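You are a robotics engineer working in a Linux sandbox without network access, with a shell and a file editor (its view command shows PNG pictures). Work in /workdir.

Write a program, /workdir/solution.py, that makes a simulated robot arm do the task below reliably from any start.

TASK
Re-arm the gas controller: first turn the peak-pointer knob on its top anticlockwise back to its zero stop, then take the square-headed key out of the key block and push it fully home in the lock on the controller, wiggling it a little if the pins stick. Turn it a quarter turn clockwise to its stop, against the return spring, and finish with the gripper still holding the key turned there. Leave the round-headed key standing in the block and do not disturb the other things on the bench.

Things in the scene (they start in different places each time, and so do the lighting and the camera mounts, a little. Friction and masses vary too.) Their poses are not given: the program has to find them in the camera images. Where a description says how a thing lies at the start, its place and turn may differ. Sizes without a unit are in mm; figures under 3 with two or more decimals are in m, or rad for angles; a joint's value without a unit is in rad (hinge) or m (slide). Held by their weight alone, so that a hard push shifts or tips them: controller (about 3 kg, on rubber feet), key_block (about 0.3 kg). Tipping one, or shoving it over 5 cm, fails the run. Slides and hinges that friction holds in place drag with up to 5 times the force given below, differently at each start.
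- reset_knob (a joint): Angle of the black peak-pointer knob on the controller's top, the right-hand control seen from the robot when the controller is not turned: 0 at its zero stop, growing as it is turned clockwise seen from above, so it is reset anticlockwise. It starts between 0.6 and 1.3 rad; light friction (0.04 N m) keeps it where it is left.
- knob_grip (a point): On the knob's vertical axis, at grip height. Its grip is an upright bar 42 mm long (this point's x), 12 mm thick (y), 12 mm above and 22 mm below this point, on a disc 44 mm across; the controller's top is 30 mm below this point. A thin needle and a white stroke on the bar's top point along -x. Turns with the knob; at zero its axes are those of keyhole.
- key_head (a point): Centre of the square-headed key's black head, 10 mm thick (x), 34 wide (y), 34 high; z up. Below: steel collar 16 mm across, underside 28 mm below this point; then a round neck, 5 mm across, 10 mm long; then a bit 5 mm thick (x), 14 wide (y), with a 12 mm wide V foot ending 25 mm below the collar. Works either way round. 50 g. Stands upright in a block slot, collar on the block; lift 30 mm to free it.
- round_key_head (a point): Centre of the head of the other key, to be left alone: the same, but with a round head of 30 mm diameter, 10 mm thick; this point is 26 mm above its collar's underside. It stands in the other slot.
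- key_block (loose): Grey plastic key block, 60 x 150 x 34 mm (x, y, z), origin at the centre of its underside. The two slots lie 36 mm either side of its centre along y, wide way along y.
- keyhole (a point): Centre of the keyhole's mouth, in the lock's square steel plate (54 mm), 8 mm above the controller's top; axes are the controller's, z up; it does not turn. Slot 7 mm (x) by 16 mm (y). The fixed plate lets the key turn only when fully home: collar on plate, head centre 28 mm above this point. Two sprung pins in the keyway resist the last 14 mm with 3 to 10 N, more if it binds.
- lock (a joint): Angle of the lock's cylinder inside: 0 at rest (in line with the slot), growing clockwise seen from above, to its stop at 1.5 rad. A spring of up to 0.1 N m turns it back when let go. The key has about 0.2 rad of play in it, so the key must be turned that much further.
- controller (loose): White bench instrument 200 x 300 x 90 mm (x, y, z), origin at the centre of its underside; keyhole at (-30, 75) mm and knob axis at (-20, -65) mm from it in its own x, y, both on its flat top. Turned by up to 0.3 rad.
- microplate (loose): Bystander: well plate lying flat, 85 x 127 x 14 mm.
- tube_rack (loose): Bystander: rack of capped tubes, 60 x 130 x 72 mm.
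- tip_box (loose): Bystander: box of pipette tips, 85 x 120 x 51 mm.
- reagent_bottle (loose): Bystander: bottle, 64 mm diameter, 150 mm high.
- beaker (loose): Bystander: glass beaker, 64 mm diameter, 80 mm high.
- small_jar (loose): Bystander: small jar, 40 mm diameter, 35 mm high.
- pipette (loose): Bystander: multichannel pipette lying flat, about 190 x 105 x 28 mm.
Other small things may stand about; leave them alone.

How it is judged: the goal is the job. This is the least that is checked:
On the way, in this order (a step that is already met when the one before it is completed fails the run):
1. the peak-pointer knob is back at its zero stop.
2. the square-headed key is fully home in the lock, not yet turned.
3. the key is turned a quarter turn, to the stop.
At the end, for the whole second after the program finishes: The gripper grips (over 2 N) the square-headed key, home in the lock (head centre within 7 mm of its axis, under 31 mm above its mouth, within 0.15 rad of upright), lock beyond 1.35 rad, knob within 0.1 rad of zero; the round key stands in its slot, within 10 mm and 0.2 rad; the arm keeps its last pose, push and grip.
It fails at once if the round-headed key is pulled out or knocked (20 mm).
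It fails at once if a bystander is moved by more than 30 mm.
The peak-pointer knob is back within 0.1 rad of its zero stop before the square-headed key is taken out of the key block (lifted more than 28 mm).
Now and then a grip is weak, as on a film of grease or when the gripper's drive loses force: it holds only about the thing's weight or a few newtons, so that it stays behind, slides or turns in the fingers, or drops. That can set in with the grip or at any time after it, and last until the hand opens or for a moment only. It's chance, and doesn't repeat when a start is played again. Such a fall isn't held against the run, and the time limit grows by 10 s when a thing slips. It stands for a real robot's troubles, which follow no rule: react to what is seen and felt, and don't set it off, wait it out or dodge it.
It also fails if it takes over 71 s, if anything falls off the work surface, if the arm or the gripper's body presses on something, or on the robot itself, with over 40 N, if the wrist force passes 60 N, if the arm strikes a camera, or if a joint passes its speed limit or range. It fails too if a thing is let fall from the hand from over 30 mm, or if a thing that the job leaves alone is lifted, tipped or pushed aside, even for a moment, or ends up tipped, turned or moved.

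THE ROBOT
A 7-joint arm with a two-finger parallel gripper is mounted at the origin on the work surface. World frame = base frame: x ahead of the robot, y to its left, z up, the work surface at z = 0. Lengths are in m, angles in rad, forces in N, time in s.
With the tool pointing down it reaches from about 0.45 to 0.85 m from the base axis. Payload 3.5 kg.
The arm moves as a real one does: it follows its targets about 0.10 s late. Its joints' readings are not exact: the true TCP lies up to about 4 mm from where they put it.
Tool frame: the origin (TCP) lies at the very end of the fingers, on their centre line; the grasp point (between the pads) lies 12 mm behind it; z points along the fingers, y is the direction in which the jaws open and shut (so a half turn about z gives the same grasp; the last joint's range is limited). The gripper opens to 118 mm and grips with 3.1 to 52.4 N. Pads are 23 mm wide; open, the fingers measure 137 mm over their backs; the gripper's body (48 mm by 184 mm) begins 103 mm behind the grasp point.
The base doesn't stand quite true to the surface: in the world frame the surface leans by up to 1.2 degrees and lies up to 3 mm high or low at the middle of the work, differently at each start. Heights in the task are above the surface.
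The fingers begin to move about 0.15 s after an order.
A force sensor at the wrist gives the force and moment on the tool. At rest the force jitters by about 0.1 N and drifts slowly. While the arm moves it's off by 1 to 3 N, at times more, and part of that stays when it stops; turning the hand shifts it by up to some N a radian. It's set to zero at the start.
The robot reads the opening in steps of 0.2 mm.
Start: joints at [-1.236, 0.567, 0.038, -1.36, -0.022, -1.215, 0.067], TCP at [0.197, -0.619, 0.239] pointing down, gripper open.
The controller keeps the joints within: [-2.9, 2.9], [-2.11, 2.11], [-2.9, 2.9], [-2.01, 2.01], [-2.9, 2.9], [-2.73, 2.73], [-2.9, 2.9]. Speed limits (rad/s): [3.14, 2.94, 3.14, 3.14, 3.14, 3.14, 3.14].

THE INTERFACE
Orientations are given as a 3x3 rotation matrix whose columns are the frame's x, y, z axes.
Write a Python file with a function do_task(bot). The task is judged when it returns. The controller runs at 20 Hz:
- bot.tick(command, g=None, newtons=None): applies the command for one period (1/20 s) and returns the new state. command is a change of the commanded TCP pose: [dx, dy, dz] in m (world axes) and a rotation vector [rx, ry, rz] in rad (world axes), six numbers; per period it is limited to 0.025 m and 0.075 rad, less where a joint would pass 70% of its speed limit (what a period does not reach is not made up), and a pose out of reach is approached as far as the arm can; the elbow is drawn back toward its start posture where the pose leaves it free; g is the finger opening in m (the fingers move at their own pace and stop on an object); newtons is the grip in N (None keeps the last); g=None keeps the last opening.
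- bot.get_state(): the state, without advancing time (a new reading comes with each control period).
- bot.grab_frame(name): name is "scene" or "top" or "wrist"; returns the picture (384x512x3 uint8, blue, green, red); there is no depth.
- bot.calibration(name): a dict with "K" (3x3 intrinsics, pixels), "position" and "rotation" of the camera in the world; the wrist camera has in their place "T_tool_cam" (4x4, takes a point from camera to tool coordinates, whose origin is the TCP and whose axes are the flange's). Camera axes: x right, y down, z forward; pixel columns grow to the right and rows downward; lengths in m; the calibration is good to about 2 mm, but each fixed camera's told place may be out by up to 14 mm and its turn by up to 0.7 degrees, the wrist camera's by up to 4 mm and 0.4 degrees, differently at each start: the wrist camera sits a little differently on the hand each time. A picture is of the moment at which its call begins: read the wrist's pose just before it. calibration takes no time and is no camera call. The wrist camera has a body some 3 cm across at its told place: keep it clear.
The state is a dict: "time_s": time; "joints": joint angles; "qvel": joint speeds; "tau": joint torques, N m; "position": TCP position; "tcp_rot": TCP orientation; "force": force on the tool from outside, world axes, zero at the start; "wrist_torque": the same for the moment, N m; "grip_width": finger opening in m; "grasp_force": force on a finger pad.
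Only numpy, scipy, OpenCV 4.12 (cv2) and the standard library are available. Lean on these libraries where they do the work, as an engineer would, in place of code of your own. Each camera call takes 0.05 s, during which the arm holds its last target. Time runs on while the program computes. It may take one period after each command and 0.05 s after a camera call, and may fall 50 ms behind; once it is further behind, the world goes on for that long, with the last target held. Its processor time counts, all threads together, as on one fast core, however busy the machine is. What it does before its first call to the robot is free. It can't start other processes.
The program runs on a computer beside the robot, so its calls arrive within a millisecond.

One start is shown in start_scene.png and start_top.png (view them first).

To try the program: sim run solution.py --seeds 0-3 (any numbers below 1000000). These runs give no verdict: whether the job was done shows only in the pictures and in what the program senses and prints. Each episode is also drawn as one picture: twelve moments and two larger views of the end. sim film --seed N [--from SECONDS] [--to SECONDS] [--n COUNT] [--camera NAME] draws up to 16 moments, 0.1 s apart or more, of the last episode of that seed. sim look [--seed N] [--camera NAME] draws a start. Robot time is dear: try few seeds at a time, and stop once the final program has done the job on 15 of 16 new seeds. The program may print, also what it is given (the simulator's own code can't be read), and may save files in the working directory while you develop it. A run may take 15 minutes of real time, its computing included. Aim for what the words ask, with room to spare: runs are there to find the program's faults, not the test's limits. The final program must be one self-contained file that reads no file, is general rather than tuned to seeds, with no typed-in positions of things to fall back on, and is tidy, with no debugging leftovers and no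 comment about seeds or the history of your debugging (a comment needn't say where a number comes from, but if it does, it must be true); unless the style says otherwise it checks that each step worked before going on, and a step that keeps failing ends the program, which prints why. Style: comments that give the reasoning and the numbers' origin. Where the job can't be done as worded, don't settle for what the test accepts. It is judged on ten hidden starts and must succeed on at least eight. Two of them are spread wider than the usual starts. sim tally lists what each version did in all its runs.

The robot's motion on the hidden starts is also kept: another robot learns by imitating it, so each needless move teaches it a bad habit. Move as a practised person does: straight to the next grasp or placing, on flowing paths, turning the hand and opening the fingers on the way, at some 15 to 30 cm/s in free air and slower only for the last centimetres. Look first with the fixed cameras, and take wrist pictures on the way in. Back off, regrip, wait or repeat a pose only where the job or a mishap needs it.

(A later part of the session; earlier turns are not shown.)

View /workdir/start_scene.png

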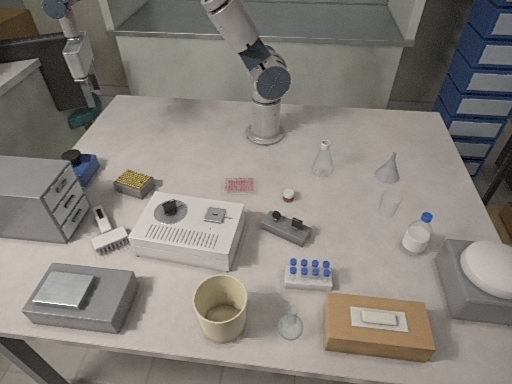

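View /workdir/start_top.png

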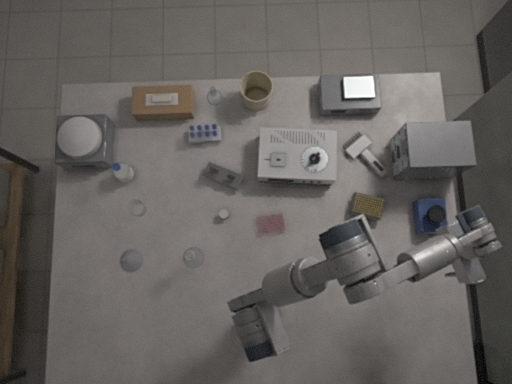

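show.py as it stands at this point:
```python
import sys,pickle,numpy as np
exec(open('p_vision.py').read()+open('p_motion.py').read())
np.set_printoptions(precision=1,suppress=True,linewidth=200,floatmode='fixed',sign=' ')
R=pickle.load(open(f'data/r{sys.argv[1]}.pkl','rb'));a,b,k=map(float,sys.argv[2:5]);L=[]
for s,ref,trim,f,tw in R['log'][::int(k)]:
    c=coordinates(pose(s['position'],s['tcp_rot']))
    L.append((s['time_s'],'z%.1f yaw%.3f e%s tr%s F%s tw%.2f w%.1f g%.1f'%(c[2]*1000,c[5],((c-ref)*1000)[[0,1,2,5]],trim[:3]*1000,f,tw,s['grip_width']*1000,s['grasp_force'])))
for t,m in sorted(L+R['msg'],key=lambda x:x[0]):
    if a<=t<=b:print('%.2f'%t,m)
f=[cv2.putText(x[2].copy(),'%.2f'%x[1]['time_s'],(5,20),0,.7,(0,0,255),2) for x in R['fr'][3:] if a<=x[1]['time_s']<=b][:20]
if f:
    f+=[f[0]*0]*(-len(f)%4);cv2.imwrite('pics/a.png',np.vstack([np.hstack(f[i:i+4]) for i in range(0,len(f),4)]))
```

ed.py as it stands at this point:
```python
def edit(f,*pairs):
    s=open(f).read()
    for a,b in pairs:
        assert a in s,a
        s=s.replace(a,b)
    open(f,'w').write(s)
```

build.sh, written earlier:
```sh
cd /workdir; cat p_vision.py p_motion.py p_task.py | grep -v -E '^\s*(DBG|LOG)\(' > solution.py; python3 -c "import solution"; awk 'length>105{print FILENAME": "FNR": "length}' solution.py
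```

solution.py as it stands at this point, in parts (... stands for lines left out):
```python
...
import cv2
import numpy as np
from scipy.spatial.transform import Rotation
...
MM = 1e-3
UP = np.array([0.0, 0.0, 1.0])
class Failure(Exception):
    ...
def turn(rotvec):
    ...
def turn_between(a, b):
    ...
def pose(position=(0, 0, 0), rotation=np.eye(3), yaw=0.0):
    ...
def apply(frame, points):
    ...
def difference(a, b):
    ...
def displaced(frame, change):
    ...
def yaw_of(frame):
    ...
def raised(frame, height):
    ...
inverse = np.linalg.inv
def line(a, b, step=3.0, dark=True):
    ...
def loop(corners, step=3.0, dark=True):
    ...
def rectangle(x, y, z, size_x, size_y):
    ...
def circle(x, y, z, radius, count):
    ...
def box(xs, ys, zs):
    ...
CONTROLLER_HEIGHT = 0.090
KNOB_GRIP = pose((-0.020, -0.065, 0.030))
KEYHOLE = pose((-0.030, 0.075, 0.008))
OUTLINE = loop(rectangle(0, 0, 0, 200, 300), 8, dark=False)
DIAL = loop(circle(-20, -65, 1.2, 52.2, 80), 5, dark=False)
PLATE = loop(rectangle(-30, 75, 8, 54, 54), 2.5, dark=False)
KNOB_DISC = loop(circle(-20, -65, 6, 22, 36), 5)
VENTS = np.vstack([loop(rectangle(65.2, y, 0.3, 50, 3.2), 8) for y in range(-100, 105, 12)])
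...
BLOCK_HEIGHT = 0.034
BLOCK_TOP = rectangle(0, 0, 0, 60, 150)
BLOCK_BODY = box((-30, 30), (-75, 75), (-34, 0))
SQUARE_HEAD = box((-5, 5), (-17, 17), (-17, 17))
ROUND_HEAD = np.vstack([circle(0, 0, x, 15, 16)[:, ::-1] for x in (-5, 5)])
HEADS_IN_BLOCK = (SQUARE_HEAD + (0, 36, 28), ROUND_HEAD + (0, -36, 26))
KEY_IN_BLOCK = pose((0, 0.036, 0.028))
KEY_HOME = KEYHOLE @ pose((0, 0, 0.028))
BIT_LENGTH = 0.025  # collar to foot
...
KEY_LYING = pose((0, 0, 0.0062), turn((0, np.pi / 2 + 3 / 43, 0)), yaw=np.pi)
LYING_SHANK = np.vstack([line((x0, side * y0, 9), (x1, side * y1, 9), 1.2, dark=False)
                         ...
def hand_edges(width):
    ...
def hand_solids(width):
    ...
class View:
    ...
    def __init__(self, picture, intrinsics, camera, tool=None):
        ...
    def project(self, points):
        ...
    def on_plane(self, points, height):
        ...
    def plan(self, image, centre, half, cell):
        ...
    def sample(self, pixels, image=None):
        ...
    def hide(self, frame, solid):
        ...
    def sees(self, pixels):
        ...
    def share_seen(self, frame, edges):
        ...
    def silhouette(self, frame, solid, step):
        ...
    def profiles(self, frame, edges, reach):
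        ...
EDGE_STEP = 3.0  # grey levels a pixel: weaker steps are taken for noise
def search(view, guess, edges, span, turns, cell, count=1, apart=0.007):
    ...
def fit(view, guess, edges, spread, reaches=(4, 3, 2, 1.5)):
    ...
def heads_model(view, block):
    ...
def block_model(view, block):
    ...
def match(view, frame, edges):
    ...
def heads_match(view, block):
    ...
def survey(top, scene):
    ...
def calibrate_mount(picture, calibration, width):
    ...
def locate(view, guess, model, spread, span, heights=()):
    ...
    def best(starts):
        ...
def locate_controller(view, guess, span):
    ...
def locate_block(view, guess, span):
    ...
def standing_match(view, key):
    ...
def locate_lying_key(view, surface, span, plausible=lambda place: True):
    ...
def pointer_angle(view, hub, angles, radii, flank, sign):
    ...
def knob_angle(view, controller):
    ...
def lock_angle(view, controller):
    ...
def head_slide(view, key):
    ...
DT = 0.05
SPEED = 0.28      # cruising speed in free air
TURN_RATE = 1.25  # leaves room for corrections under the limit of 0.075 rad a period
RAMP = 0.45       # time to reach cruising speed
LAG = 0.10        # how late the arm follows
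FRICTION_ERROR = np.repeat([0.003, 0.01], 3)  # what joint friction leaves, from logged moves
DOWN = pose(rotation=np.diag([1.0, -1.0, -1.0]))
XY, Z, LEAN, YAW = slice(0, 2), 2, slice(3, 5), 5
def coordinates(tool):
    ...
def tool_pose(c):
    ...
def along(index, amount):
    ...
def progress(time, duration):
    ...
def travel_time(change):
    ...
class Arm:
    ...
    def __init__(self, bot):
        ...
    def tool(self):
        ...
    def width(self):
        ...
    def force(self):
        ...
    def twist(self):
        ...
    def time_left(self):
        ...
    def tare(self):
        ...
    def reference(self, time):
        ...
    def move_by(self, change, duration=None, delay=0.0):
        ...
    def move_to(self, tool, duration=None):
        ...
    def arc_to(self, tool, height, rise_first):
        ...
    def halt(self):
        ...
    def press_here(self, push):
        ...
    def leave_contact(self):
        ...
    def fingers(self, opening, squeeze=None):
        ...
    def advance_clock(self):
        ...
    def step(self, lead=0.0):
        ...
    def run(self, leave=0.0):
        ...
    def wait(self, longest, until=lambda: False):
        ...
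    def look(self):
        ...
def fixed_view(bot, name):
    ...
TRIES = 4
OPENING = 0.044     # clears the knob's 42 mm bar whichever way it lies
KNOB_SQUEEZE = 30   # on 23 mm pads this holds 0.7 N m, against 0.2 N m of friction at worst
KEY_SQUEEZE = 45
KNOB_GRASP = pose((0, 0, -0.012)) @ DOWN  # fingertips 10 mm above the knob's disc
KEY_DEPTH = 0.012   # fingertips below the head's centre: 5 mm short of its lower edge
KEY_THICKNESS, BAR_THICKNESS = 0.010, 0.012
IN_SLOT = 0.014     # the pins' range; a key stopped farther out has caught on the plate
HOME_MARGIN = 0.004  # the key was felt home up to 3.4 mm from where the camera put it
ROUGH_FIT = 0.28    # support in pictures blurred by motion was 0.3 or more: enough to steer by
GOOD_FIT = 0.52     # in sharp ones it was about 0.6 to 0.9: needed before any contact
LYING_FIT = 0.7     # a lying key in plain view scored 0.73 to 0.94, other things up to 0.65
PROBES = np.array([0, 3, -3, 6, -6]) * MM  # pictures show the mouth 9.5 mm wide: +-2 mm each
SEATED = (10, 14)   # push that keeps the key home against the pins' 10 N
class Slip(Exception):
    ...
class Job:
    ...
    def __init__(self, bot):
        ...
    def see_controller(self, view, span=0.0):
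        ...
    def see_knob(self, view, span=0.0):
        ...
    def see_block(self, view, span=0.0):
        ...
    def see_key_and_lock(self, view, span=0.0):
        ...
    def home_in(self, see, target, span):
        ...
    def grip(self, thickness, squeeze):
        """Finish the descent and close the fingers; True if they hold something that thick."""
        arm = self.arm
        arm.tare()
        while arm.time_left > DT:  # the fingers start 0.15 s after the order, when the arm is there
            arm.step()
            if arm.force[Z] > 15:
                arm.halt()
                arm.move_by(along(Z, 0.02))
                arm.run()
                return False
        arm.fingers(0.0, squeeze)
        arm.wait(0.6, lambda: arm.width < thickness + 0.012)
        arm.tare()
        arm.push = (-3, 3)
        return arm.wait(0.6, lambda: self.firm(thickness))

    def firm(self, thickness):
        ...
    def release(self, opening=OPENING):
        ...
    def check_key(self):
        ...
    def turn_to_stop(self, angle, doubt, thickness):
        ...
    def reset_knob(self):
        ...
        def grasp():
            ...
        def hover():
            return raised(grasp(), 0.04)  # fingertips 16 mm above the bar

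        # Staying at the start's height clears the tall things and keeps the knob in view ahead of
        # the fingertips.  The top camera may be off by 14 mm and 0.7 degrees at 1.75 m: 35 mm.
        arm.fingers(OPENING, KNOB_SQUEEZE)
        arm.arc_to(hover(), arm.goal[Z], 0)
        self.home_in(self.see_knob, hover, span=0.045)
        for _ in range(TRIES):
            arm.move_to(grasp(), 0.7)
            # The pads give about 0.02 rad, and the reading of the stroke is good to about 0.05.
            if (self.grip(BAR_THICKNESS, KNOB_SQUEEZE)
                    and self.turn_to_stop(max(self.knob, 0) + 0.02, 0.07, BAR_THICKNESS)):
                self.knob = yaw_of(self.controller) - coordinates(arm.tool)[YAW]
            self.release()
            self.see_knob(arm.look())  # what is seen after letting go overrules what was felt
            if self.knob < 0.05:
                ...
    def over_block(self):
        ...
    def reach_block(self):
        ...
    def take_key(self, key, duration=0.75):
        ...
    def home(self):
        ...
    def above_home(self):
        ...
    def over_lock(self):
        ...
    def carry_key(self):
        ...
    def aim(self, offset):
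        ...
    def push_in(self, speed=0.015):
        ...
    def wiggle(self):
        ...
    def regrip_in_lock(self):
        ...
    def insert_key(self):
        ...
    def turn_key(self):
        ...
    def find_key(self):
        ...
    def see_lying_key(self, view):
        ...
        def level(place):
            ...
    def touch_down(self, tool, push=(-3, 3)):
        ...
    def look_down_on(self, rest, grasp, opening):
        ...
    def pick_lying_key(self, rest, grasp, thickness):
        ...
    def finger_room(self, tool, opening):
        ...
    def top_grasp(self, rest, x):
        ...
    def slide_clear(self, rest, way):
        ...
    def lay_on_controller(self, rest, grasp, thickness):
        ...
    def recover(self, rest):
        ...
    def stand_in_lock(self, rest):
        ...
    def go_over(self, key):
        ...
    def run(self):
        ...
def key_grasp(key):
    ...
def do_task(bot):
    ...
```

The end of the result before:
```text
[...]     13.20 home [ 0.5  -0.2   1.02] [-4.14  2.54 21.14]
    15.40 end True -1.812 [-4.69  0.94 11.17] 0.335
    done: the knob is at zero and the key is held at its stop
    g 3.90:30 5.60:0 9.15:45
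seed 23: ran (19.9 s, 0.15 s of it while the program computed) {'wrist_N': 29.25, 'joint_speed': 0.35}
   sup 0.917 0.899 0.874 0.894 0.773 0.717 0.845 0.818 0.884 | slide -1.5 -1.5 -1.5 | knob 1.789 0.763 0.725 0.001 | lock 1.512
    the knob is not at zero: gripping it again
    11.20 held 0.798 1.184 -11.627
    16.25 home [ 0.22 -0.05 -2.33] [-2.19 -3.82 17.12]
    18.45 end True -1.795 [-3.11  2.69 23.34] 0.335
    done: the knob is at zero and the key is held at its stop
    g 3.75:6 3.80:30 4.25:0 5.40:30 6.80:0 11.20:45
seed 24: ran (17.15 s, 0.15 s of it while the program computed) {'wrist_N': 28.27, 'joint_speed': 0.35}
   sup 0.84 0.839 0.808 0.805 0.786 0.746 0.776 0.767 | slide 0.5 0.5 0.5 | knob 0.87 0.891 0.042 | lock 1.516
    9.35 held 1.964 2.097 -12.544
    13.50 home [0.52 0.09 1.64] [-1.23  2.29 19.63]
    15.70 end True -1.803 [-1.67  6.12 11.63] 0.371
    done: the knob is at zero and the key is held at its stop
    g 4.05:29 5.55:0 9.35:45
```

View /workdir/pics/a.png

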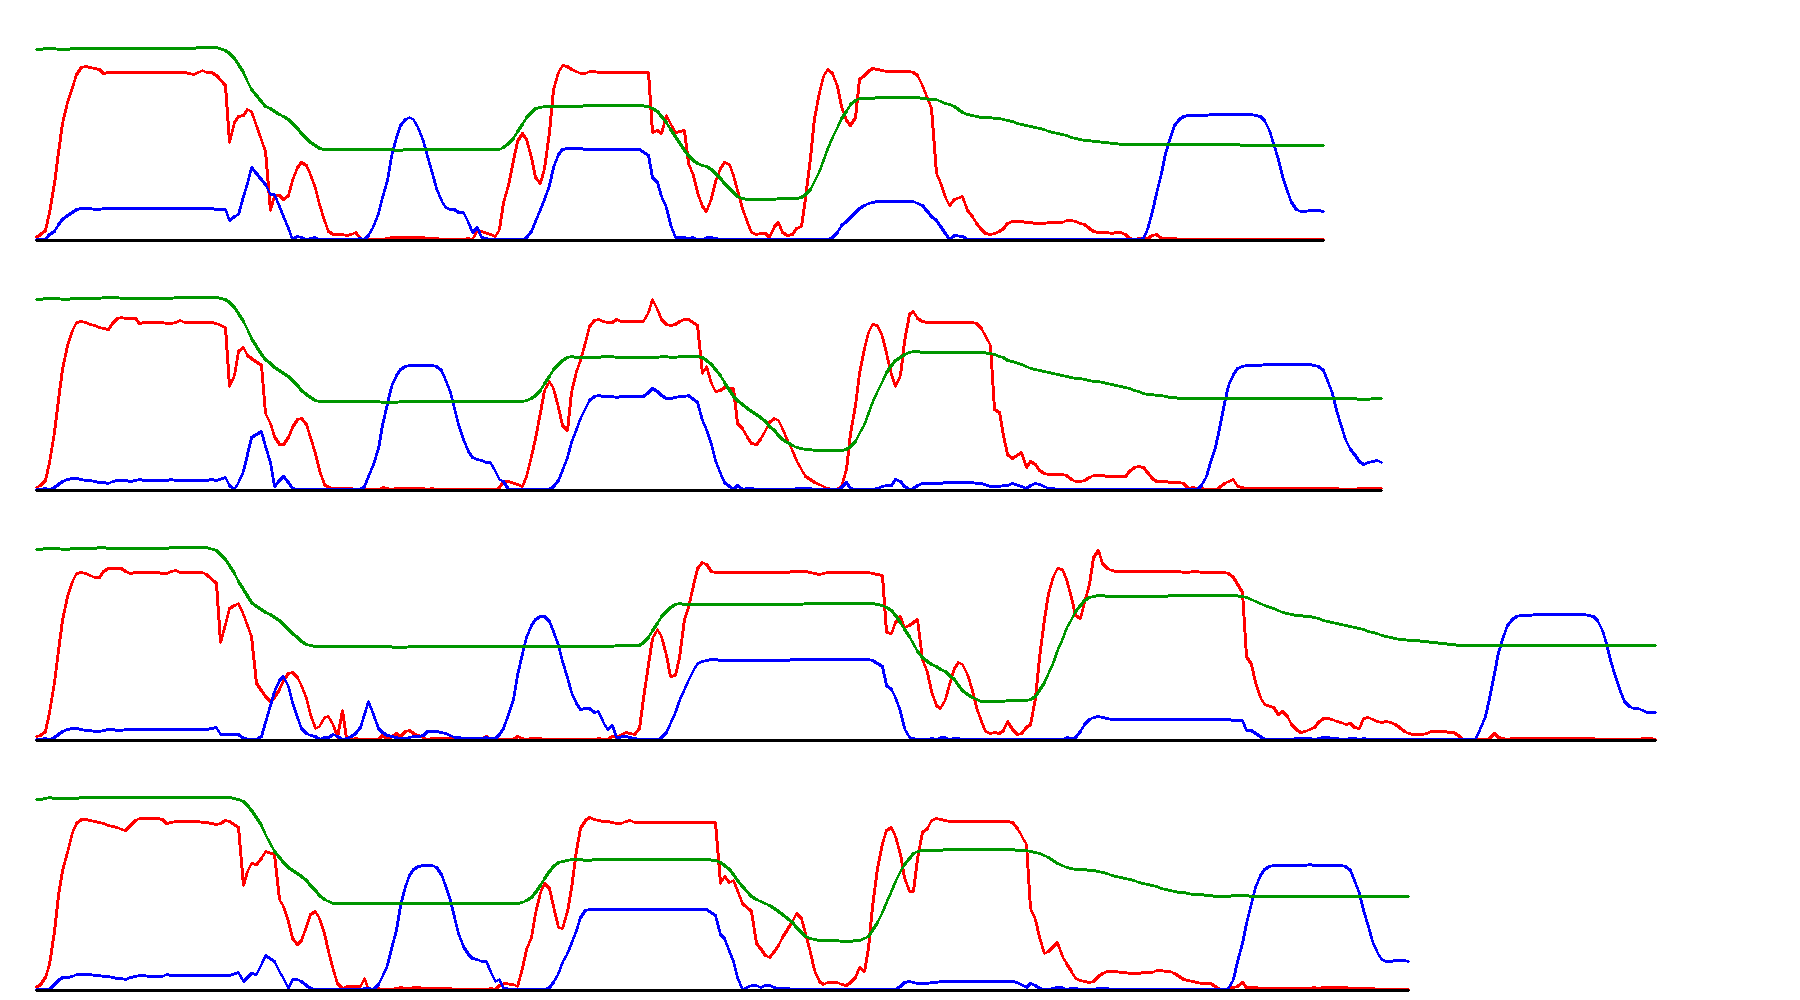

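```bash
cd /workdir; python3 show.py 23 3.4 4.4 1; python3 show.py 23 5.4 6.8 2; python3 show.py 24 5.0 5.8 1; python3 -c "
import cv2;cv2.imwrite('pics/a.png',cv2.resize(cv2.imread('pics/a.png')[140:330,160:350],None,fx=4,fy=4))"
```

View /workdir/pics/a.png

```text
3.40 z119.7 yaw-0.885 e[ 0.8  1.9  0.6 -0.3] tr[-0.5 -0.4 -0.8] F[-1.3  0.7 -0.4] tw0.02 w44.1 g0.0
3.45 z117.7 yaw-0.883 e[ 0.9  1.9  0.2  1.9] tr[-0.6 -0.6 -0.9] F[-1.1  0.5 -0.7] tw0.01 w44.1 g0.0
3.50 z116.7 yaw-0.881 e[ 1.0  1.8 -0.1  3.6] tr[-0.7 -0.9 -0.9] F[-0.4  1.0 -0.1] tw0.03 w44.1 g0.0
3.55 z116.6 yaw-0.881 e[ 0.6  0.8 -0.2  3.7] tr[-0.8 -1.2 -0.9] F[-1.1  0.4 -0.1] tw0.02 w44.1 g0.0
3.60 z116.7 yaw-0.882 e[-0.2 -0.9 -0.1  2.6] tr[-0.9 -1.3 -0.9] F[-1.2 -0.1  0.3] tw0.01 w44.1 g0.0
3.65 z116.8 yaw-0.884 e[-1.2 -2.6  0.1  1.2] tr[-0.9 -1.2 -0.8] F[-1.4 -0.3  0.4] tw0.02 w39.0 g0.0
3.70 z116.8 yaw-0.886 e[-1.9 -3.5  0.1 -1.4] tr[-0.7 -0.8 -0.9] F[-1.5 -0.1  0.0] tw0.02 w29.6 g0.0
3.75 z116.9 yaw-0.888 e[-2.1 -3.5  0.1 -3.1] tr[-0.4 -0.3 -0.9] F[ 2.6  4.6  0.6] tw0.16 w19.0 g6.3
3.80 z116.8 yaw-0.887 e[-0.3 -1.8  0.0 -2.7] tr[-0.4 -0.3 -0.9] F[-3.2 -5.4  5.2] tw-0.03 w12.0 g29.6
3.85 z116.8 yaw-0.887 e[-0.4 -1.9  0.0 -1.8] tr[-0.4 -0.4 -0.8] F[ 1.6 -3.2  6.5] tw-0.03 w12.0 g29.5
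3.90 z116.7 yaw-0.885 e[-0.5 -1.9 -0.0 -0.2] tr[-0.4 -0.4 -0.8] F[ 2.8 -5.0  7.1] tw-0.08 w12.0 g29.5
3.95 z116.7 yaw-0.882 e[-0.6 -1.8 -0.0  2.4] tr[-0.4 -0.5 -0.7] F[ 3.0 -5.9  7.0] tw-0.03 w11.8 g29.8
4.00 z116.8 yaw-0.876 e[-0.5 -1.8  0.0  4.1] tr[-0.4 -0.6 -0.6] F[ 3.3 -5.8  7.2] tw-0.22 w11.8 g29.9
4.05 z116.7 yaw-0.863 e[-0.5 -1.8 -0.0  5.4] tr[-0.4 -0.6 -0.5] F[ 2.9 -5.4  7.8] tw-0.31 w11.8 g29.9
4.10 z116.7 yaw-0.844 e[ -0.5  -1.8  -0.0 -27.4] tr[-0.4 -0.7 -0.4] F[ 2.8 -4.6  7.7] tw-0.29 w11.8 g29.9
4.15 z116.7 yaw-0.831 e[ -0.5  -1.8  -0.0 -14.7] tr[-0.3 -0.8 -0.3] F[ 2.3 -6.3  8.6] tw-0.30 w11.8 g29.9
4.20 z116.7 yaw-0.825 e[-0.5 -1.8 -0.0 -8.7] tr[-0.3 -0.8 -0.2] F[ 2.2 -6.0  8.4] tw-0.30 w11.8 g29.9
4.25 z116.5 yaw-0.822 e[-0.8 -1.7 -0.2 -5.0] tr[-0.3 -0.9 -0.1] F[-3.7 -4.7  0.1] tw-0.14 w16.9 g0.0
4.30 z116.5 yaw-0.820 e[-0.5 -0.8 -0.2 -1.7] tr[ 0.1  0.3  0.0] F[-3.4 -4.8 -0.7] tw-0.15 w26.1 g0.0
4.35 locate 0.0 0.874 [ 608.01 -190.37   98.9    -4.92  -19.52] -0.124
4.35 knob 0.725 109.136
4.40 z116.2 yaw-0.817 e[-1.5 -0.4 -0.4  0.6] tr[ 0.3  0.4  0.1] F[ 0.1  0.1 -0.1] tw0.01 w41.4 g0.0
5.40 z116.8 yaw-0.850 e[ 0.0  0.4  0.1 -0.5] tr[ 0.3  0.2 -0.6] F[ 0.7 -0.6 -0.9] tw0.08 w11.8 g29.7
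5.50 z116.8 yaw-0.848 e[ 0.0  0.3  0.1  0.6] tr[ 0.3  0.2 -0.6] F[ 0.9  0.4 -0.3] tw0.04 w11.8 g29.7
5.60 z116.8 yaw-0.840 e[ 0.1  0.3  0.1  4.1] tr[ 0.3  0.2 -0.6] F[ 2.0  0.0 -1.5] tw-0.17 w11.8 g29.9
5.70 z116.8 yaw-0.807 e[ 0.1  0.3  0.1  5.5] tr[ 0.3  0.2 -0.6] F[-0.7  0.1  0.8] tw-0.18 w11.8 g29.9
5.80 z116.6 yaw-0.732 e[ 0.3  0.1 -0.1  7.4] tr[ 0.2  0.2 -0.5] F[-12.9   5.5  20.5] tw-0.19 w11.8 g30.0
5.90 z116.7 yaw-0.623 e[ 0.3  0.1 -0.0  6.5] tr[-0.2  0.4  0.3] F[-11.6   3.9  18.6] tw-0.18 w11.8 g30.0
6.00 z116.8 yaw-0.501 e[ 0.1  0.1  0.2  4.3] tr[-0.6  0.4  0.7] F[-4.7 -0.2  5.8] tw-0.18 w11.8 g30.0
6.10 z116.9 yaw-0.380 e[ 0.0 -0.0  0.2  1.1] tr[-0.7  0.4  0.8] F[-4.0 -0.4  4.8] tw-0.16 w11.8 g30.0
6.20 z116.9 yaw-0.279 e[-0.0 -0.1  0.2 -4.1] tr[-0.7  0.4  0.9] F[-2.7 -0.7  4.3] tw-0.16 w11.8 g30.0
6.30 z116.9 yaw-0.208 e[-0.0 -0.1  0.3 -7.1] tr[-0.8  0.4  0.9] F[-3.3 -0.4  3.3] tw-0.15 w11.8 g30.0
6.40 z116.9 yaw-0.166 e[-0.1 -0.2  0.3 -6.6] tr[-0.8  0.4  0.9] F[-2.7 -0.6  3.9] tw-0.16 w11.8 g30.0
6.50 z116.9 yaw-0.135 e[-0.1 -0.2  0.3 -2.4] tr[-0.8  0.4  1.0] F[-3.4 -0.6  4.4] tw-0.17 w11.8 g30.0
6.60 z117.0 yaw-0.105 e[-0.1 -0.1  0.3 -1.7] tr[-0.9  0.4  1.0] F[-1.1 -3.6 -3.1] tw-0.66 w11.8 g30.2
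6.70 z117.1 yaw-0.082 e[-0.2 -0.1  0.4 -7.7] tr[-0.9  0.4  0.9] F[ 1.0 -3.8 -9.1] tw-0.81 w12.0 g30.8
6.80 z117.3 yaw-0.070 e[-0.1  0.1  0.6  4.5] tr[-0.9  0.3  0.7] F[-1.3  0.9 -0.5] tw0.02 w17.1 g0.0
5.00 z108.1 yaw-0.138 e[-1.6 -0.6  0.0 -6.5] tr[-0.4  0.0  1.9] F[-0.7 -4.1  2.4] tw-0.15 w11.8 g29.9
5.05 z108.1 yaw-0.102 e[-1.6 -0.7  0.0 -8.1] tr[-0.4 -0.0  1.9] F[-1.6 -4.0  2.6] tw-0.15 w11.8 g29.9
5.10 z108.1 yaw-0.073 e[-1.6 -0.8  0.0 -8.9] tr[-0.4 -0.1  1.9] F[-1.8 -4.1  2.6] tw-0.15 w11.8 g29.9
5.15 z108.1 yaw-0.052 e[-1.6 -0.8  0.0 -8.9] tr[-0.4 -0.1  1.9] F[-1.7 -4.1  2.6] tw-0.14 w11.8 g29.9
5.20 z108.1 yaw-0.034 e[-1.6 -0.8  0.0 -7.4] tr[-0.4 -0.2  1.9] F[-1.4 -4.6  2.3] tw-0.15 w11.8 g29.9
5.25 z108.1 yaw-0.018 e[-1.6 -0.9  0.0 -5.0] tr[-0.4 -0.2  1.9] F[-1.7 -5.0  1.9] tw-0.15 w11.8 g29.9
5.30 z108.1 yaw-0.003 e[-1.6 -0.9  0.0 -3.0] tr[-0.4 -0.3  1.9] F[-1.4 -5.5  1.8] tw-0.15 w11.8 g29.9
5.35 z108.1 yaw0.011 e[-1.6 -0.9  0.0 -3.4] tr[-0.4 -0.3  1.9] F[-1.0 -5.8  1.9] tw-0.50 w11.8 g30.1
5.40 z108.1 yaw0.025 e[ -1.6  -0.9   0.0 -19.1] tr[-0.4 -0.4  1.9] F[-2.5 -6.4  2.7] tw-0.59 w11.8 g30.2
5.45 z108.1 yaw0.034 e[ -1.7  -1.0   0.0 -10.0] tr[-0.4 -0.5  1.9] F[-0.6 -0.6  2.0] tw-0.74 w12.0 g30.5
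5.50 z108.1 yaw0.038 e[-1.7 -1.0  0.0 -5.9] tr[-0.4 -0.5  1.9] F[ 0.2 -2.0  2.2] tw-0.79 w12.0 g30.7
5.55 z108.0 yaw0.044 e[-2.0 -0.7 -0.0 -0.5] tr[-0.4 -0.5  1.9] F[-0.1 -0.5 -0.1] tw0.00 w17.1 g0.0
5.60 z108.0 yaw0.044 e[-2.0  0.2 -1.9  0.4] tr[ 0.3  0.1  0.0] F[ 0.6 -0.5 -0.1] tw0.00 w26.3 g0.0
5.65 locate 0.0 0.808 [544.09 -59.98  93.31  24.85 -26.56] 0.001
5.65 knob 0.042 61.627
5.70 z108.0 yaw0.045 e[-2.9  0.5 -2.0  0.6] tr[ 0.7  0.1  0.0] F[ 0.5 -0.5 -0.1] tw0.01 w41.4 g0.0
5.75 z108.2 yaw0.045 e[-2.7  0.6 -1.8  0.9] tr[ 1.1  0.0  0.3] F[-0.2 -0.8  0.0] tw0.00 w43.0 g0.0
5.80 z109.2 yaw0.045 e[-1.2  0.6 -0.9  0.8] tr[ 1.5 -0.0  0.6] F[ 0.6  0.0 -0.8] tw0.01 w43.7 g0.0
```

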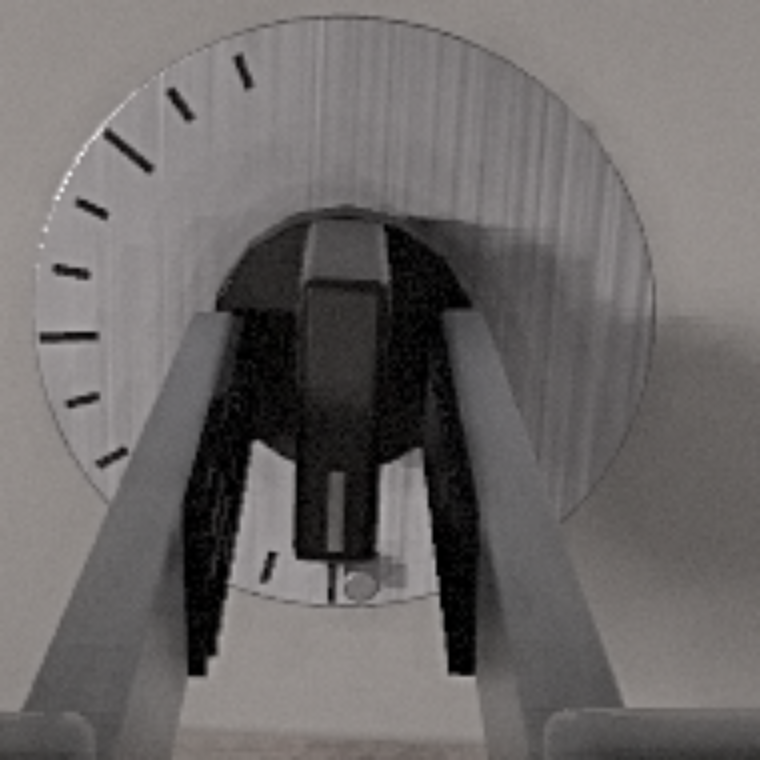

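```bash
cd /workdir; python3 - <<'E'
from ed import edit
edit('p_task.py',('''        arm.wait(0.6, lambda: arm.width < thickness + 0.012)
        arm.tare()
''','''        arm.wait(0.15)
        arm.tare()  # the arm has stopped and the pads do not touch yet
        arm.wait(0.5, lambda: arm.width < thickness + 0.012)
'''),('''            if (self.grip(BAR_THICKNESS, KNOB_SQUEEZE)
                    and self.turn_to_stop(max(self.knob, 0) + 0.02, 0.07, BAR_THICKNESS)):
''','''            felt = (self.grip(BAR_THICKNESS, KNOB_SQUEEZE)
                    and self.turn_to_stop(max(self.knob, 0) + 0.02, 0.08, BAR_THICKNESS))
            if felt:
'''),("if self.knob < 0.05:","if self.knob < (0.08 if felt else 0.03):"))
E
bash build.sh; grep -n -i -E 'seed|DBG|LOG\(' solution.py; sim run solution.py --seeds 100-107 | tee f1.txt | grep -v -e printed
```

```text
244:    grey = cv2.GaussianBlur(np.log(grey + 10), (0, 0), 0.6)  # the log evens out the lighting
475:    grey = np.log(view.sample(view.project(apply(key, spots))).mean(0) + 20)
seed 100: ran (17.15 s, 0.15 s of it while the program computed)
  peaks (forces smoothed over 0.04 s; joint_speed as a share of its limit): {'wrist_N': 29.0, 'joint_speed': 0.35}
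    done: the knob is at zero and the key is held at its stop
seed 101: ran (17.3 s, 0.2 s of it while the program computed)
  peaks (forces smoothed over 0.04 s; joint_speed as a share of its limit): {'wrist_N': 26.94, 'joint_speed': 0.35}
    done: the knob is at zero and the key is held at its stop
seed 102: ran (16.84 s, 0.14 s of it while the program computed)
  peaks (forces smoothed over 0.04 s; joint_speed as a share of its limit): {'wrist_N': 32.89, 'joint_speed': 0.41}
    done: the knob is at zero and the key is held at its stop
seed 103: ran (17.0 s, 0.15 s of it while the program computed)
  peaks (forces smoothed over 0.04 s; joint_speed as a share of its limit): {'wrist_N': 32.74, 'joint_speed': 0.36}
    done: the knob is at zero and the key is held at its stop
seed 104: ran (17.72 s, 0.12 s of it while the program computed)
  peaks (forces smoothed over 0.04 s; joint_speed as a share of its limit): {'wrist_N': 29.82, 'joint_speed': 0.36}
    done: the knob is at zero and the key is held at its stop
seed 105: ran (16.69 s, 0.14 s of it while the program computed)
  peaks (forces smoothed over 0.04 s; joint_speed as a share of its limit): {'wrist_N': 29.32, 'joint_speed': 0.35}
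    done: the knob is at zero and the key is held at its stop
seed 106: ran (17.54 s, 0.24 s of it while the program computed)
  peaks (forces smoothed over 0.04 s; joint_speed as a share of its limit): {'wrist_N': 27.35, 'joint_speed': 0.39}
    done: the knob is at zero and the key is held at its stop
seed 107: ran (16.54 s, 0.14 s of it while the program computed)
  peaks (forces smoothed over 0.04 s; joint_speed as a share of its limit): {'wrist_N': 30.84, 'joint_speed': 0.35}
    done: the knob is at zero and the key is held at its stop
seed 100 drawn, picture: /workdir/pics/film_74_100.png
seed 101 drawn, picture: /workdir/pics/film_74_101.png
seed 102 drawn, picture: /workdir/pics/film_74_102.png
seed 103 drawn, picture: /workdir/pics/film_74_103.png
seed 104 drawn, picture: /workdir/pics/film_74_104.png
seed 105 drawn, picture: /workdir/pics/film_74_105.png
seed 106 drawn, picture: /workdir/pics/film_74_106.png
seed 107 drawn, picture: /workdir/pics/film_74_107.png
8 run
```

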